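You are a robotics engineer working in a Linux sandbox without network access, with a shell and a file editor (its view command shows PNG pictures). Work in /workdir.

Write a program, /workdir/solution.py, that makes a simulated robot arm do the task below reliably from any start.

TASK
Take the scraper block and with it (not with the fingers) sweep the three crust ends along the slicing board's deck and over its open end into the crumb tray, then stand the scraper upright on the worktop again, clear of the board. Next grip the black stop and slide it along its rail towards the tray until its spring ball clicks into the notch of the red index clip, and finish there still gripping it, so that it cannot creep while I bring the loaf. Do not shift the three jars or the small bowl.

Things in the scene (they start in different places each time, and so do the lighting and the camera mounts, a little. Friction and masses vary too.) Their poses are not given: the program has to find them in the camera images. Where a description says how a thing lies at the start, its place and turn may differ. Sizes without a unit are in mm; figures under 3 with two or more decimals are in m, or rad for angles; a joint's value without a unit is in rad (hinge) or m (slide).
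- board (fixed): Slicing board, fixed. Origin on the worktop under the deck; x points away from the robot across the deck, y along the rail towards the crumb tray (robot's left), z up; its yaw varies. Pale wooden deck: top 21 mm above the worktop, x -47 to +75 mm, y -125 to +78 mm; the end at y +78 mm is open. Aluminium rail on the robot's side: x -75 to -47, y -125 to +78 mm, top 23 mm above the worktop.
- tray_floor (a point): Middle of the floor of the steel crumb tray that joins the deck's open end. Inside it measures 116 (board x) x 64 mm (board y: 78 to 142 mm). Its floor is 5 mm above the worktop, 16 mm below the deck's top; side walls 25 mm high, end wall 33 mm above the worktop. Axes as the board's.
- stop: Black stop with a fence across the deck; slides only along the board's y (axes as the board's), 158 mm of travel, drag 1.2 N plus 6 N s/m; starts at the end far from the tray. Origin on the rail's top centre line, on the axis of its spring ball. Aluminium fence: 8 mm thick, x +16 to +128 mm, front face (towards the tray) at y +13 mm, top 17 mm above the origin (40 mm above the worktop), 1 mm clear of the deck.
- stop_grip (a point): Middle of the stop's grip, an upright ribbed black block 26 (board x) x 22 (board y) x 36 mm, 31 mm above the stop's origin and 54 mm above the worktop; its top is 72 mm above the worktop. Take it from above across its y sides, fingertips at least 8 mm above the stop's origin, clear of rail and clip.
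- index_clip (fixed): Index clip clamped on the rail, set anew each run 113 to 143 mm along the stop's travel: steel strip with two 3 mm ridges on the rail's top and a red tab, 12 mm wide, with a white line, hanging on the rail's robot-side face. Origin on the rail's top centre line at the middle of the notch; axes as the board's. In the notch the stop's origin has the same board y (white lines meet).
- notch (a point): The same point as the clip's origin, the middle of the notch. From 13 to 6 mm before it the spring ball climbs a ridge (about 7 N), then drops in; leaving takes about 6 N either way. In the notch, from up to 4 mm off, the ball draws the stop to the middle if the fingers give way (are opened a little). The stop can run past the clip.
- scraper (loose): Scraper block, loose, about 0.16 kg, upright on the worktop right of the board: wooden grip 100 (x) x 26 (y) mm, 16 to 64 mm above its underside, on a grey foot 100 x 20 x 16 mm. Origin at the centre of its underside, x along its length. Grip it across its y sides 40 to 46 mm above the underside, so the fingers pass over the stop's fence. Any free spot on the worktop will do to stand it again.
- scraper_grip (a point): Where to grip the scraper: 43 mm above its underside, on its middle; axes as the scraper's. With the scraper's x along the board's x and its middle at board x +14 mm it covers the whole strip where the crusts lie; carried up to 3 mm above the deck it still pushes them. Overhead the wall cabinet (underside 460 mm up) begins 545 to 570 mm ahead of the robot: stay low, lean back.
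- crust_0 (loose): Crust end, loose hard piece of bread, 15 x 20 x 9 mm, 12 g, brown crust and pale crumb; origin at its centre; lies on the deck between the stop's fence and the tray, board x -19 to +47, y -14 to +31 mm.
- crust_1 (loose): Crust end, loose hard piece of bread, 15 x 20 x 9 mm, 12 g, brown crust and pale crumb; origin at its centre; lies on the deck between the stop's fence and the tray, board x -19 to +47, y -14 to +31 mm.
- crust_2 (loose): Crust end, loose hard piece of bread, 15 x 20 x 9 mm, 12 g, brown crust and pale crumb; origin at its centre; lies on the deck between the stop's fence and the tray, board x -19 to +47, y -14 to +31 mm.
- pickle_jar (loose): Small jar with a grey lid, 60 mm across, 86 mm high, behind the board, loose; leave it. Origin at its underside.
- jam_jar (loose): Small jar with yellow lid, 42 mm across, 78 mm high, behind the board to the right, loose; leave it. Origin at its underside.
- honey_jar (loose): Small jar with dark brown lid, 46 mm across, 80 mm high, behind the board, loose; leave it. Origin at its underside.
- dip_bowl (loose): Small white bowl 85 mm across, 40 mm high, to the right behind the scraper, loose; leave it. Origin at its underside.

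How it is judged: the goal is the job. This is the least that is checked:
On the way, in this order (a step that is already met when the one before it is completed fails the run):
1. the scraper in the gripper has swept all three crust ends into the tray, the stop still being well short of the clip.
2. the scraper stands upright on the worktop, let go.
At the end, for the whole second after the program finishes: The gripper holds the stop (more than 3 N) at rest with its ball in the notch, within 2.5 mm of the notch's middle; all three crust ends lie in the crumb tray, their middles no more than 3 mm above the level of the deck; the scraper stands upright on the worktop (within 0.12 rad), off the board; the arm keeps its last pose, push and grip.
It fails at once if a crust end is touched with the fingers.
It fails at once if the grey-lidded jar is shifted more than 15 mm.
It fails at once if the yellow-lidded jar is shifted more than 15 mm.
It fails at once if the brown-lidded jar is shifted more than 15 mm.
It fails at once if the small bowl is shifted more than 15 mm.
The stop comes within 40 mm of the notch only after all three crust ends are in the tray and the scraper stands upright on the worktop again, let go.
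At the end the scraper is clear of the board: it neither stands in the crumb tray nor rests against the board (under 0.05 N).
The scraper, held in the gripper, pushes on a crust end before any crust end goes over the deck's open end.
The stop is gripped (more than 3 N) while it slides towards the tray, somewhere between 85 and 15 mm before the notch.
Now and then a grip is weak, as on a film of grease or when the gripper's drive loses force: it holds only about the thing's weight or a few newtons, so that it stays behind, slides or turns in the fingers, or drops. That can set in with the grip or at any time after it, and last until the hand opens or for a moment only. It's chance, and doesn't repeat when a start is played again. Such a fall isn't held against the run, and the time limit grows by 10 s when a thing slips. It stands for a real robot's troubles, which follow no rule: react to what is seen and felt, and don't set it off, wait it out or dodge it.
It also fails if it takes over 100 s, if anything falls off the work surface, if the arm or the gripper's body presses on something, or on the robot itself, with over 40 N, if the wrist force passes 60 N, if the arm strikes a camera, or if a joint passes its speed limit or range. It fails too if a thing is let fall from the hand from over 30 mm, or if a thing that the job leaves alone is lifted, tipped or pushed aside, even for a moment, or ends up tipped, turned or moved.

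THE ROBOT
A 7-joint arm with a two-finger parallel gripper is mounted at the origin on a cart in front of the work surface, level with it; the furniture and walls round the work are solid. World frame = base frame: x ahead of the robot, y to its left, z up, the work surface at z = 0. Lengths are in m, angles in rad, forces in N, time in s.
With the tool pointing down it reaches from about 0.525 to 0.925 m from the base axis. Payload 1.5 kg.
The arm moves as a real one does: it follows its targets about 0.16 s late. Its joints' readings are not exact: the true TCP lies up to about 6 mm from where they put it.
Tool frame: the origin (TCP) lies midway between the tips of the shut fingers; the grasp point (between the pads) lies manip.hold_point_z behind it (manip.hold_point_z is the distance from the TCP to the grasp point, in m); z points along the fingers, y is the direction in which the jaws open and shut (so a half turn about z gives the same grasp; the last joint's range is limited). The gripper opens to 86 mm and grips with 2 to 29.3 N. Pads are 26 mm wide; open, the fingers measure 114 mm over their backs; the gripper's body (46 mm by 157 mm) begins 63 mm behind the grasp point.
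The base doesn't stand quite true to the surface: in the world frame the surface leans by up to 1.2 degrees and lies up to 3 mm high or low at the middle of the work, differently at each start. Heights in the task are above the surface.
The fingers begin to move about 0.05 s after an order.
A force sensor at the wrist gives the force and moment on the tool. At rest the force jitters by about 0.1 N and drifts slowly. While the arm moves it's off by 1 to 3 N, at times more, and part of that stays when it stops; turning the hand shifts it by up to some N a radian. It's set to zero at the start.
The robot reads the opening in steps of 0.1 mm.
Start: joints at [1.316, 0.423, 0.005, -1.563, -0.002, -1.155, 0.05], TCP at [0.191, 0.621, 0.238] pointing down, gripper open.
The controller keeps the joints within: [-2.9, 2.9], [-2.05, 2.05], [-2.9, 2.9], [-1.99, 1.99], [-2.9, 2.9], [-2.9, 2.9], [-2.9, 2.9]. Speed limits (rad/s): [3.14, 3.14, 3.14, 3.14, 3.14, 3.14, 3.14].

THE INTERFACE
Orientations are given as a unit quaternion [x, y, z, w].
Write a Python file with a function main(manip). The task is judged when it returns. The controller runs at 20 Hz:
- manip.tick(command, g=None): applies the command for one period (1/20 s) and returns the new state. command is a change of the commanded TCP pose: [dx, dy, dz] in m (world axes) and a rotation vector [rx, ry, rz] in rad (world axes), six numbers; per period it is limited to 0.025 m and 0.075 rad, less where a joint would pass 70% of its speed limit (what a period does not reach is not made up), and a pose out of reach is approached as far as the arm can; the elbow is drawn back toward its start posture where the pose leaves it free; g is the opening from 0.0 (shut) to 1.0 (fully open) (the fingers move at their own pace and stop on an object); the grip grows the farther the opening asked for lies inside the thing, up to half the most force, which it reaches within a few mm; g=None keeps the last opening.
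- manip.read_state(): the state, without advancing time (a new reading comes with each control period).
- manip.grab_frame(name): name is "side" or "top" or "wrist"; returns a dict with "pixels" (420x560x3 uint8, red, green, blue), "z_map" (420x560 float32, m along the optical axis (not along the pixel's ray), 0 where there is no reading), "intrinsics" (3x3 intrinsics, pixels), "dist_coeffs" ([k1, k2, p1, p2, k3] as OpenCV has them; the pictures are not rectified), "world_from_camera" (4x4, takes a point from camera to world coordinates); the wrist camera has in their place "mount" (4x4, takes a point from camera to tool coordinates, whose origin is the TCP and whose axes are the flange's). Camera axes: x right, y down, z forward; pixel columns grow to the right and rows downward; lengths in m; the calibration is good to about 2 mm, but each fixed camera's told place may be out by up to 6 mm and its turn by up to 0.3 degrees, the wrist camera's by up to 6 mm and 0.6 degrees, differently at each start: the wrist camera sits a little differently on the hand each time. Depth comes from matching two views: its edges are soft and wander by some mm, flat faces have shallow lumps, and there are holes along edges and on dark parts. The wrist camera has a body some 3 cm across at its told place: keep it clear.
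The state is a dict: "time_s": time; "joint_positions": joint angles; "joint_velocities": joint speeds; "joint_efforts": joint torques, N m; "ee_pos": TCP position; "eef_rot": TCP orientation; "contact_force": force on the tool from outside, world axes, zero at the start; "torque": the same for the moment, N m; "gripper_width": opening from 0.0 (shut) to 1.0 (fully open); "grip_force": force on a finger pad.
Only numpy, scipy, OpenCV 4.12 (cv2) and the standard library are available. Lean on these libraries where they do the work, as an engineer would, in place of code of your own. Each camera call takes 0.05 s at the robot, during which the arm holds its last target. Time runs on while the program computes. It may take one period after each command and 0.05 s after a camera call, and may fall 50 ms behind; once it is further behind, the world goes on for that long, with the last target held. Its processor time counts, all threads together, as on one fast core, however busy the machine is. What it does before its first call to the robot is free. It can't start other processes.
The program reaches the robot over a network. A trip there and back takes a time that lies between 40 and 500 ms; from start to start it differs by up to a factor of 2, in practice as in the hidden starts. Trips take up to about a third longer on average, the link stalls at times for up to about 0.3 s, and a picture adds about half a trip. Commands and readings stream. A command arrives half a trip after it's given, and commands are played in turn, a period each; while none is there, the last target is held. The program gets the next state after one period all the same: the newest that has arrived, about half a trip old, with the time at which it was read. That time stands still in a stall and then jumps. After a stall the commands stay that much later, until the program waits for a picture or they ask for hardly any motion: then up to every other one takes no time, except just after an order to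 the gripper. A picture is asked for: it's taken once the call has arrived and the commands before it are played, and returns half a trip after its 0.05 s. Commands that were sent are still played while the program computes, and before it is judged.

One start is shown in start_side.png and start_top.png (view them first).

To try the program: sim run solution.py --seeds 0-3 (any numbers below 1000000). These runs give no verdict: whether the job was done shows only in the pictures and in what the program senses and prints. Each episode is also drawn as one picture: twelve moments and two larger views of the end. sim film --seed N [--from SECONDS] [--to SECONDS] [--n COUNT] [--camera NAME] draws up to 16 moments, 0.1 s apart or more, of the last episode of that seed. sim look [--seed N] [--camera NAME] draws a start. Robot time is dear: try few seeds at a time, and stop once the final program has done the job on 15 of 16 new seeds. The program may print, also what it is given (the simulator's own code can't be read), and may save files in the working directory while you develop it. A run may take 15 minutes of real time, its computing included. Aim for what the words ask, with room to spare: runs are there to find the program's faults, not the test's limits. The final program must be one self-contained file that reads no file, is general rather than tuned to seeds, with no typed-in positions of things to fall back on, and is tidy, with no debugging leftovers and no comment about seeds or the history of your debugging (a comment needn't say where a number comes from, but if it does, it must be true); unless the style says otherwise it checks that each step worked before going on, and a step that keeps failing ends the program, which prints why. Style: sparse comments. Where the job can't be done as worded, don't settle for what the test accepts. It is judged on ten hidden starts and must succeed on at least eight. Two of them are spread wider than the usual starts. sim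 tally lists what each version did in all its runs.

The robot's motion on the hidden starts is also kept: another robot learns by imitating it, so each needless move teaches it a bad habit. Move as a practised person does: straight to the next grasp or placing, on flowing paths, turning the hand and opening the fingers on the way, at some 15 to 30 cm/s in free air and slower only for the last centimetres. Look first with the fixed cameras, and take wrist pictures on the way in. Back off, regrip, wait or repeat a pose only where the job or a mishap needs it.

View /workdir/start_side.png

View /workdir/start_top.png

```bash
cd /workdir; ls -la; sim --help; sim run --help; sim film --help; sim look --help; nproc; python3 -V
```

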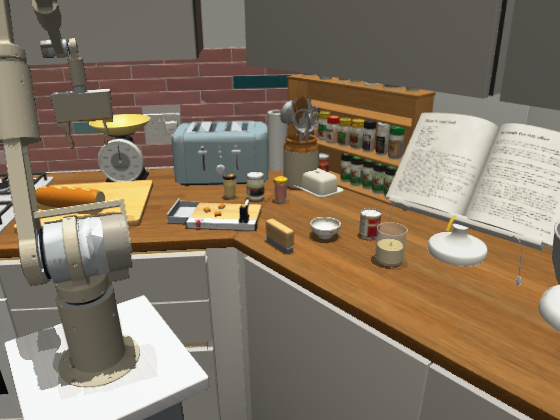

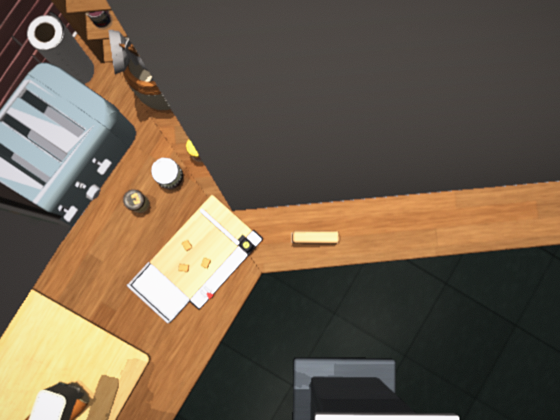

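```text
total 596
drwxr-xr-x  3 agent agent   4096 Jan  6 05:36 .
drwxr-xr-x 23 root  root    4096 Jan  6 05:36 ..
drwxr-xr-x  2 agent agent   4096 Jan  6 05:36 pics
-rw-r--r--  1 agent agent 290267 Jan  1  1970 start_side.png
-rw-r--r--  1 agent agent 304745 Jan  1  1970 start_top.png
usage: sim [-h] {run,look,film,tally} ...

positional arguments:
  {run,look,film,tally}

options:
  -h, --help            show this help message and exit
usage: sim run [-h] [--seeds SEEDS] [--film] program

positional arguments:
  program

options:
  -h, --help     show this help message and exit
  --seeds SEEDS
  --film
usage: sim film [-h] [--seed SEED] [--from START] [--to STOP] [--n N]
                [--camera CAMERA]

options:
  -h, --help       show this help message and exit
  --seed SEED
  --from START
  --to STOP
  --n N
  --camera CAMERA
usage: sim look [-h] [--seed SEED] [--camera CAMERA]

options:
  -h, --help       show this help message and exit
  --seed SEED
  --camera CAMERA
4
Python 3.13.15
```

```bash
cd /workdir; mkdir -p d; cat > probe.py <<'E'
import numpy as np, pickle, time, os
def main(manip):
    s=manip.read_state(); print(s, manip.hold_point_z, [a for a in dir(manip) if not a.startswith('_')])
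    out={'s':s}
    for n in ['top','side','wrist']:
        out[n]=manip.grab_frame(n); print(n, manip.read_state()['time_s'])
        print({k:v for k,v in out[n].items() if k not in('pixels','z_map')})
    i=len(os.listdir('d'))
    pickle.dump(out,open('d/p%d_%d.pkl'%(i,os.getpid()),'wb'))
E
sim run probe.py --seeds 0-0; ls d pics; python3 -c "import matplotlib; print(matplotlib.__version__)"; pip list 2>/dev/null
```

```bash
cd /workdir; for s in 1 2 3; do sim look --seed $s; done; sim look --seed 1 --camera wrist; ls pics
```

```text
seed 0: ran (1.82 s)
  peaks (forces smoothed over 0.04 s; joint_speed as a share of its limit): {'wrist_N': 0.02, 'joint_speed': 0.0}
  printed:
    {'time_s': 0.0, 'joint_positions': array([ 1.31630032,  0.42364477,  0.00499292, -1.56379439, -0.00205643,
           -1.15540179,  0.04960199]), 'joint_velocities': array([-0.00328146, -0.00145533, -0.00290998,  0.00264334,  0.00164797,
            0.00298577,  0.000368  ]), 'joint_efforts': array([-5.10622238e-02, -1.85889668e+01, -7.44925726e-01,  9.70871681e+00,
           -3.31446117e-01, -2.29506313e-03,  1.11486840e-02]), 'ee_pos': array([0.19119756, 0.62106906, 0.23778419]), 'eef_rot': array([ 8.04453548e-01,  5.94015231e-01, -5.35383384e-04,  3.26855255e-04]), 'contact_force': array([0., 0., 0.]), 'torque': array([-0.00177949, -0.00115104, -0.00267663]), 'grip_force': 0.0, 'gripper_width': 1.0000463606861383} 0.0115 ['PlanningError', 'grab_frame', 'hold_point_z', 'read_state', 'tick']
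    top 0.1333
    {'intrinsics': array([[613.21283525,   0.        , 290.5638575 ],
           [  0.        , 613.21283525, 220.06371379],
           [  0.        ,   0.        ,   1.        ]]), 'dist_coeffs': array([-0.03520356,  0.        ,  0.        ,  0.        ,  0.        ]), 'world_from_camera': array([[ 0.00267754, -0.99716953,  0.07513824,  0.46977018],
           [-0.99995163, -0.00195871,  0.00963882,  0.24454885],
           [-0.00946437, -0.07516041, -0.99712654,  1.37735962],
           [ 0.        ,  0.        ,  0.        ,  1.        ]])}
    side 0.2667
    {'intrinsics': array([[470.51462668,   0.        , 273.92936362],
           [  0.        , 470.51462668, 210.72824117],
           [  0.        ,   0.        ,   1.        ]]), 'dist_coeffs': array([-0.06943885,  0.        ,  0.        ,  0.        ,  0.        ]), 'world_from_camera': array([[ 0.8084844 , -0.24680128,  0.53426782, -0.14967259],
           [-0.58780778, -0.29406396,  0.75366332, -0.76027501],
           [-0.02889616, -0.92337182, -0.38281784,  0.56906454],
           [ 0.        ,  0.        ,  0.        ,  1.        ]])}
    wrist 0.475
    {'intrinsics': array([[292.84206189,   0.        , 284.32054886],
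           [  0.        , 292.84206189, 205.08890763],
           [  0.        ,   0.        ,   1.        ]]), 'dist_coeffs': array([-0.03912888,  0.        ,  0.        ,  0.        ,  0.        ]), 'mount': array([[-5.68372272e-04, -9.43979283e-01, -3.30004229e-01,
             8.38393190e-02],
           [ 9.99999135e-01, -9.28079297e-04,  9.32460320e-04,
            -2.18287565e-03],
           [-1.18649332e-03, -3.30003413e-01,  9.43978993e-01,
            -1.33454346e-01],
           [ 0.00000000e+00,  0.00000000e+00,  0.00000000e+00,
             1.00000000e+00]])}
1 run
d:
p0_862.pkl

pics:
Traceback (most recent call last):
  File "<string>", line 1, in <module>
    import matplotlib; print(matplotlib.__version__)
    ^^^^^^^^^^^^^^^^^
ModuleNotFoundError: No module named 'matplotlib'
```

```text
picture: /workdir/pics/look_1.png
picture: /workdir/pics/look_2.png
picture: /workdir/pics/look_3.png
picture: /workdir/pics/look_4.png
look_1.png
look_2.png
look_3.png
look_4.png
```

View /workdir/pics/look_1.png

View /workdir/pics/look_2.png

View /workdir/pics/look_4.png

```bash
cd /workdir; python3 -c "import numpy,scipy,cv2;print(numpy.__version__,scipy.__version__,cv2.__version__)"; ls -la d; sim tally
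```

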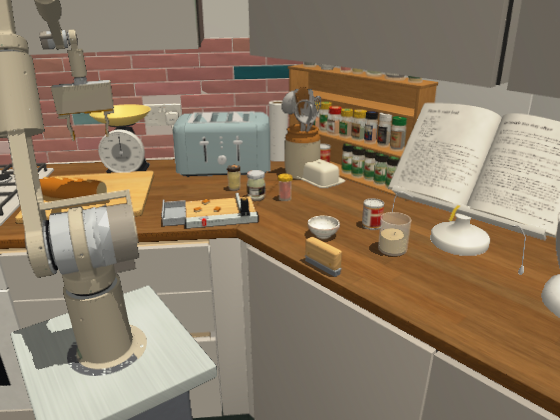

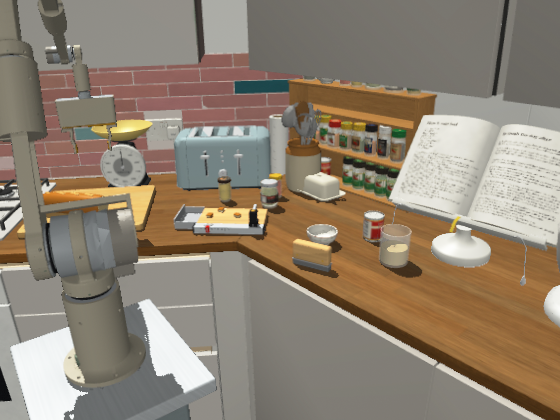

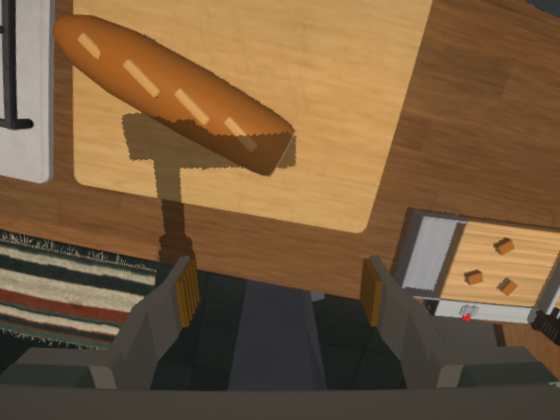

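```text
2.3.5 1.16.1 4.12.0
total 4836
drwxr-xr-x 2 agent agent    4096 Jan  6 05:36 .
drwxr-xr-x 4 agent agent    4096 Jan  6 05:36 ..
-rw-r--r-- 1 agent agent 4941451 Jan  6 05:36 p0_862.pkl
version 1, probe.py: 1 runs, on seeds 0; peak wrist force 0 N, highest fall 0 mm, largest shift of a thing to be left alone 0 mm
The program as it stands hasn't run.
```

```bash
cd /workdir; cat > probe.py <<'E'
import numpy as np, pickle, time, os
def main(manip):
    s=manip.read_state()
    out={'s':s}
    for n in ['top','side','wrist']:
        out[n]=manip.grab_frame(n)
    f='d/p_%d_%d.pkl'%(time.time()*10%1e6,os.getpid())
    print(f, manip.read_state()['time_s'])
    pickle.dump(out,open(f,'wb'))
E
sim run probe.py --seeds 1-9 | tee probe.log; ls d
```

```text
seed 1: ran (1.92 s)
  peaks (forces smoothed over 0.04 s; joint_speed as a share of its limit): {'wrist_N': 0.09, 'joint_speed': 0.0}
  printed:
    d/p_138226_979.pkl 0.5583
seed 2: ran (1.89 s)
  peaks (forces smoothed over 0.04 s; joint_speed as a share of its limit): {'wrist_N': 0.08, 'joint_speed': 0.0}
  printed:
    d/p_138225_982.pkl 0.55
seed 3: ran (1.82 s)
  peaks (forces smoothed over 0.04 s; joint_speed as a share of its limit): {'wrist_N': 0.04, 'joint_speed': 0.0}
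  printed:
    d/p_138223_984.pkl 0.4833
seed 4: ran (2.02 s)
  peaks (forces smoothed over 0.04 s; joint_speed as a share of its limit): {'wrist_N': 0.09, 'joint_speed': 0.0}
  printed:
    d/p_138243_983.pkl 0.6583
seed 5: ran (2.02 s)
  peaks (forces smoothed over 0.04 s; joint_speed as a share of its limit): {'wrist_N': 0.02, 'joint_speed': 0.0}
  printed:
    d/p_138277_1012.pkl 0.6833
seed 6: ran (1.96 s)
  peaks (forces smoothed over 0.04 s; joint_speed as a share of its limit): {'wrist_N': 0.02, 'joint_speed': 0.0}
  printed:
    d/p_138279_1015.pkl 0.6
seed 7: ran (2.0 s)
  peaks (forces smoothed over 0.04 s; joint_speed as a share of its limit): {'wrist_N': 0.07, 'joint_speed': 0.0}
  printed:
    d/p_138281_1018.pkl 0.6417
seed 8: ran (1.9 s)
  peaks (forces smoothed over 0.04 s; joint_speed as a share of its limit): {'wrist_N': 0.08, 'joint_speed': 0.0}
  printed:
    d/p_138295_1036.pkl 0.55
seed 9: ran (1.9 s)
  peaks (forces smoothed over 0.04 s; joint_speed as a share of its limit): {'wrist_N': 0.09, 'joint_speed': 0.0}
  printed:
    d/p_138318_1044.pkl 0.5417
9 run
p0_862.pkl
p_138223_984.pkl
p_138225_982.pkl
p_138226_979.pkl
p_138243_983.pkl
p_138277_1012.pkl
p_138279_1015.pkl
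p_138281_1018.pkl
p_138295_1036.pkl
p_138318_1044.pkl
```

```bash
cd /workdir; mv d/p0_862.pkl d/s0.pkl; i=1; for f in $(grep -o 'd/p_[0-9_]*.pkl' probe.log); do mv $f d/s$i.pkl; i=$((i+1)); done
cat > tools.py <<'E'
import numpy as np, cv2, pickle
from scipy.spatial.transform import Rotation as Rot
def load(i): return pickle.load(open(f'd/s{i}.pkl','rb'))
def cloud(f,T):
    h,w=f['z_map'].shape
    uv=np.stack(np.meshgrid(np.arange(w),np.arange(h)),-1).reshape(-1,1,2).astype(np.float32)
    n=cv2.undistortPoints(uv,f['intrinsics'],f['dist_coeffs']).reshape(h,w,2)
    P=np.dstack([n,np.ones((h,w))])*f['z_map'][...,None]
    return P@T[:3,:3].T+T[:3,3]
def save(n,im): cv2.imwrite('pics/'+n+'.png',im[...,::-1] if im.ndim==3 else im)
def heat(z,lo,hi,valid=None):
    im=cv2.applyColorMap((np.clip((z-lo)/(hi-lo),0,1)*255).astype(np.uint8),cv2.COLORMAP_TURBO)[...,::-1].copy()
    if valid is not None: im[~valid]=0
    return im
def grid(ims,c):
    while len(ims)%c: ims.append(ims[0]*0)
    return np.vstack([np.hstack(ims[i:i+c]) for i in range(0,len(ims),c)])
E
python3 - <<'E'
from tools import *
save('tops',grid([load(i)['top']['pixels'][100:400,60:520] for i in range(10)],3))
d=load(0); f=d['top']; P=cloud(f,f['world_from_camera'])
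a=f['pixels'][150:340,110:370]; b=heat(P[...,2],-.01,.08,f['z_map']>0)[150:340,110:370]
f=d['side']; P=cloud(f,f['world_from_camera'])
c=f['pixels'][130:320,140:400]; e=heat(P[...,2],-.01,.08,f['z_map']>0)[130:320,140:400]
save('z',cv2.resize(grid([a,b,c,e],2),None,fx=3,fy=3,interpolation=cv2.INTER_NEAREST))
E
```

View /workdir/pics/tops.png

View /workdir/pics/z.png

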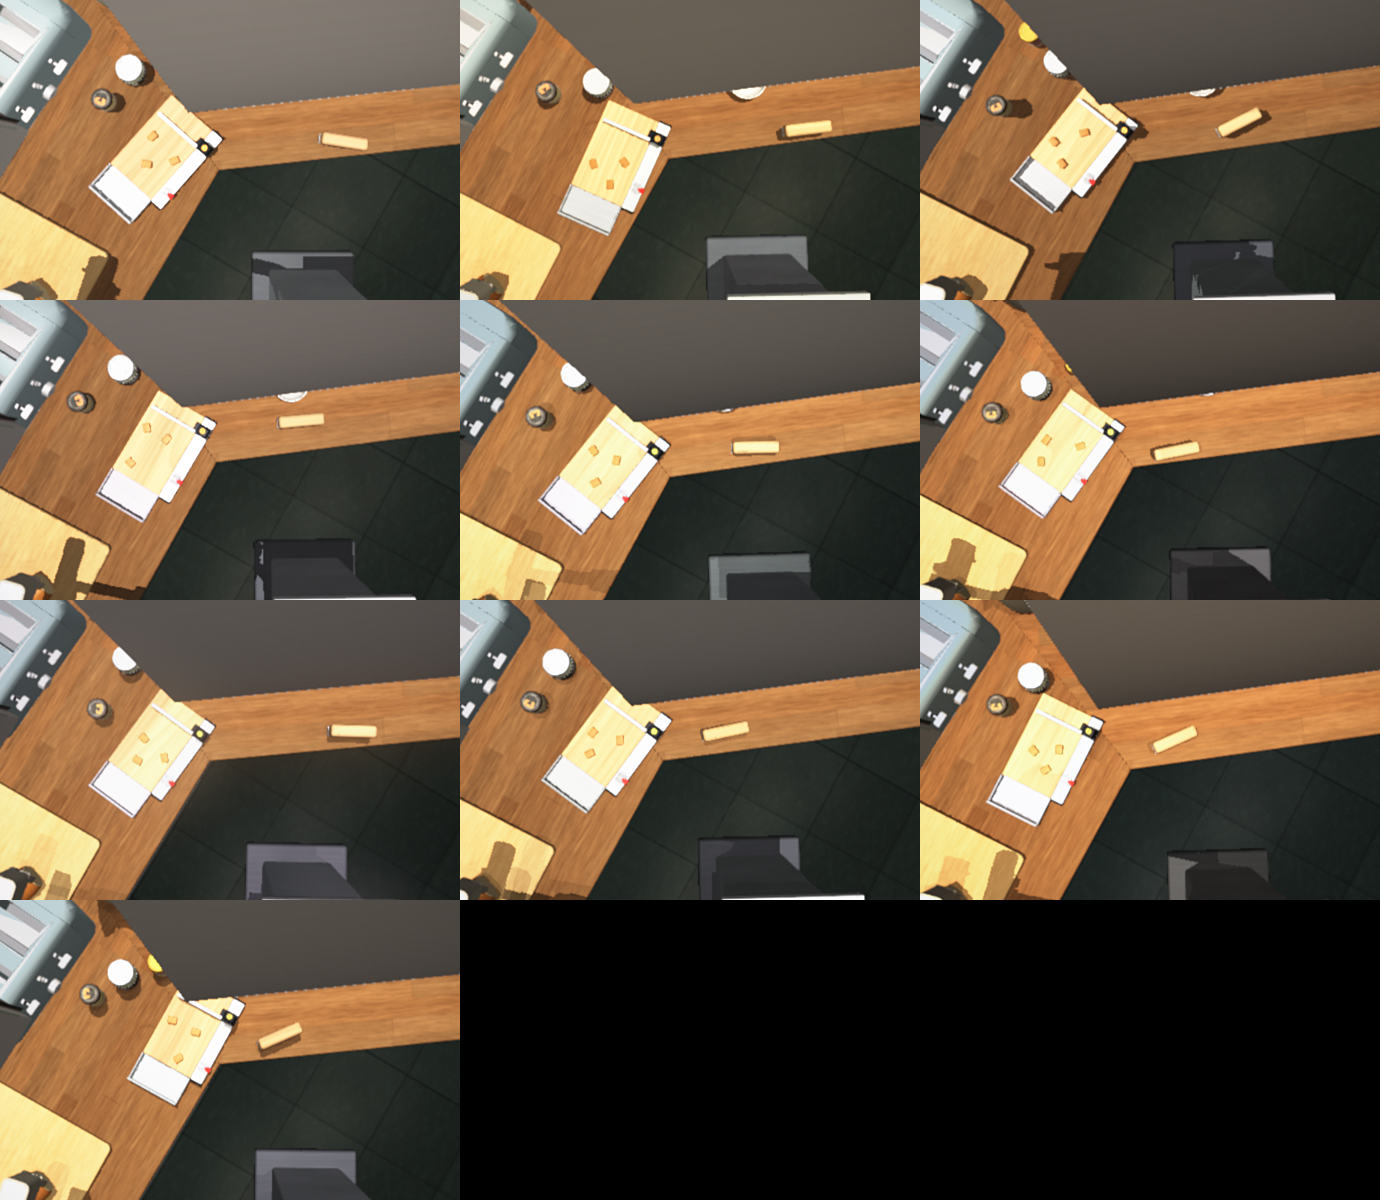

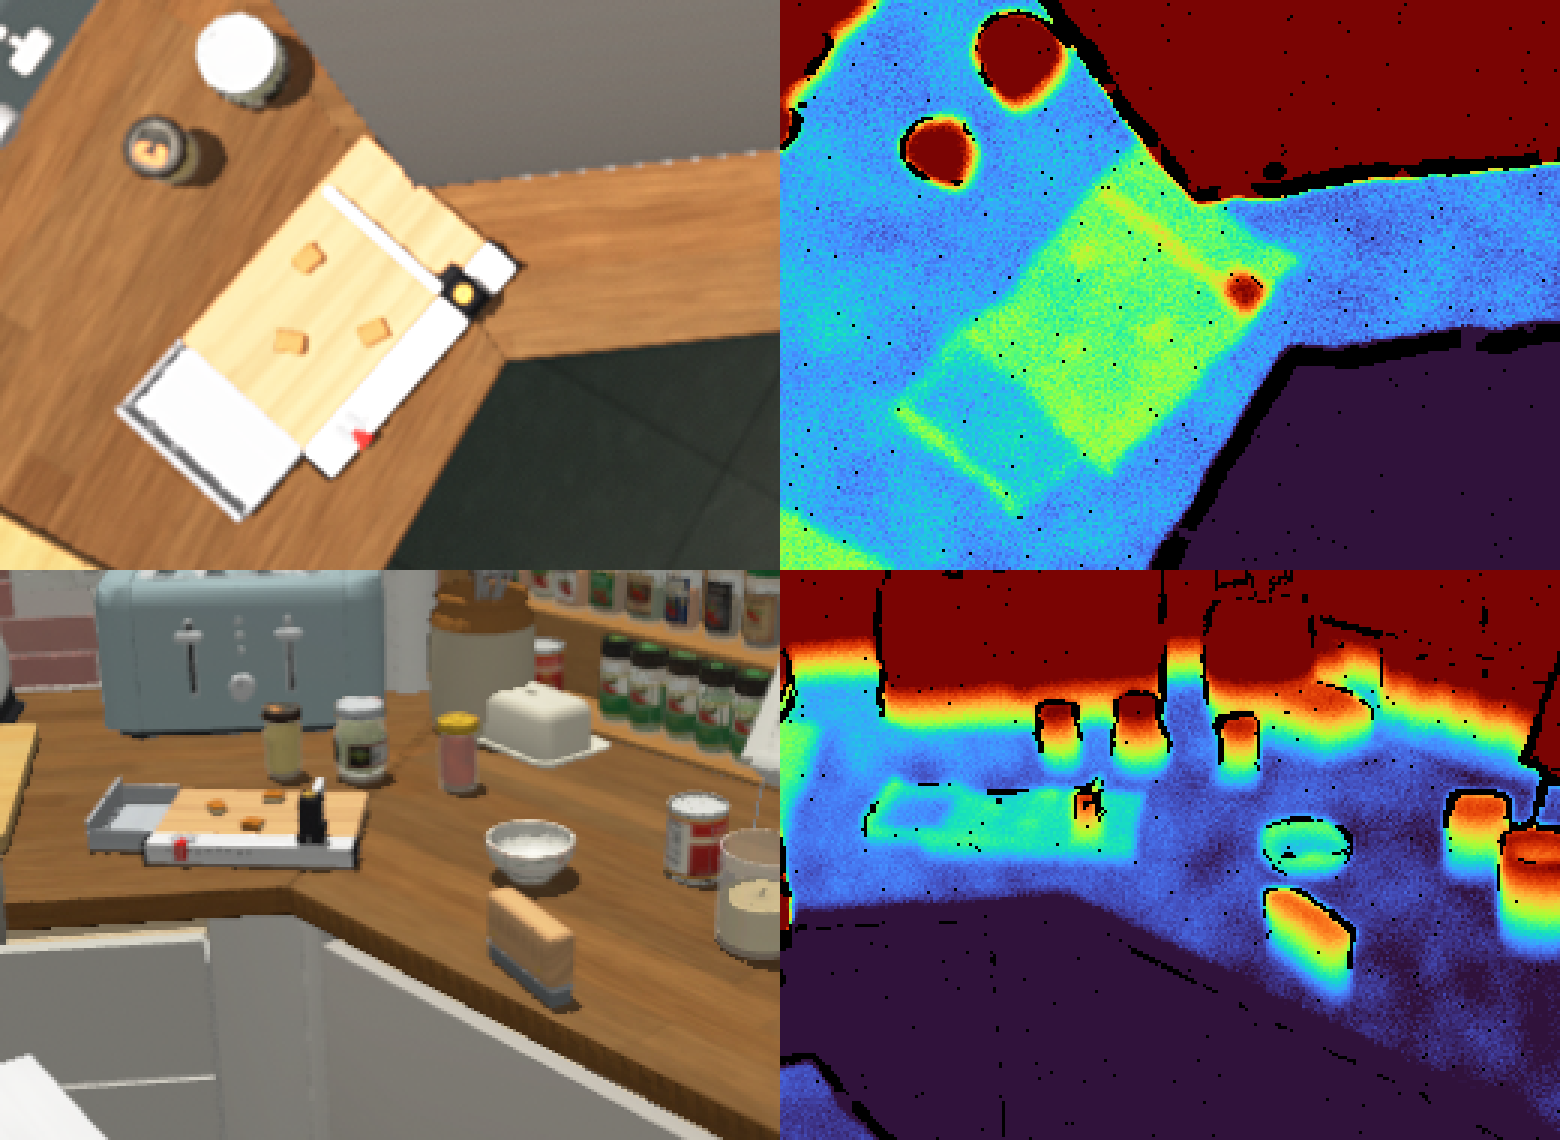

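```bash
cd /workdir; cat >> tools.py <<'E'
def scatter(P,C,ax,rng,res,order=None):
    (a0,a1),(b0,b1)=rng
    W=int((a1-a0)/res);H=int((b1-b0)/res)
    im=np.full((H,W,3),30,np.uint8)
    if order is not None:
        o=np.argsort(order);P=P[o];C=C[o]
    A=P@np.array(ax[0]);B=P@np.array(ax[1])
    u=((A-a0)/res).astype(int);v=((b1-B)/res).astype(int)
    ok=(u>=0)&(u<W-1)&(v>=0)&(v<H-1)
    for du in(0,1):
      for dv in (0,1): im[v[ok]+dv,u[ok]+du]=C[ok]
    for a in np.arange(np.ceil(a0*10)/10,a1,.1):
        x=int((a-a0)/res);cv2.line(im,(x,0),(x,H),(0,160,255),1);cv2.putText(im,'%.1f'%a,(x+2,12),0,.45,(0,255,255))
    for b in np.arange(np.ceil(b0*10)/10,b1,.1):
        y=int((b1-b)/res);cv2.line(im,(0,y),(W,y),(0,160,255),1);cv2.putText(im,'%.1f'%b,(2,y-2),0,.45,(0,255,255))
    return im
def allpts(d,names=('top','side')):
    Ps=[];Cs=[]
    for n in names:
        f=d[n];P=cloud(f,f['world_from_camera']);ok=f['z_map']>0;Ps.append(P[ok]);Cs.append(f['pixels'][ok])
    return np.vstack(Ps),np.vstack(Cs)
E
python3 - <<'E'
from tools import *
d=load(0);P,C=allpts(d)
m=(P[:,2]>-.03)&(P[:,2]<.4)
a=scatter(P[m],C[m],([1,0,0],[0,1,0]),((-.1,1.1),(-.4,1.0)),.0015,P[m,2])
m=(P[:,2]>.4)
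b=scatter(P[m],C[m],([1,0,0],[0,1,0]),((-.1,1.1),(-.4,1.0)),.0015,-P[m,2])
save('m',np.hstack([a,b]))
th=1.272; r=np.array([np.cos(th),np.sin(th),0]);t=np.array([-np.sin(th),np.cos(th),0])
P,C=allpts(d);m=abs(P@t)<.13
save('arm',scatter(P[m],C[m],(r,[0,0,1]),((-.2,.9),(-.1,1.0)),.0012,-P[m]@t))
E
```

View /workdir/pics/m.png

View /workdir/pics/arm.png

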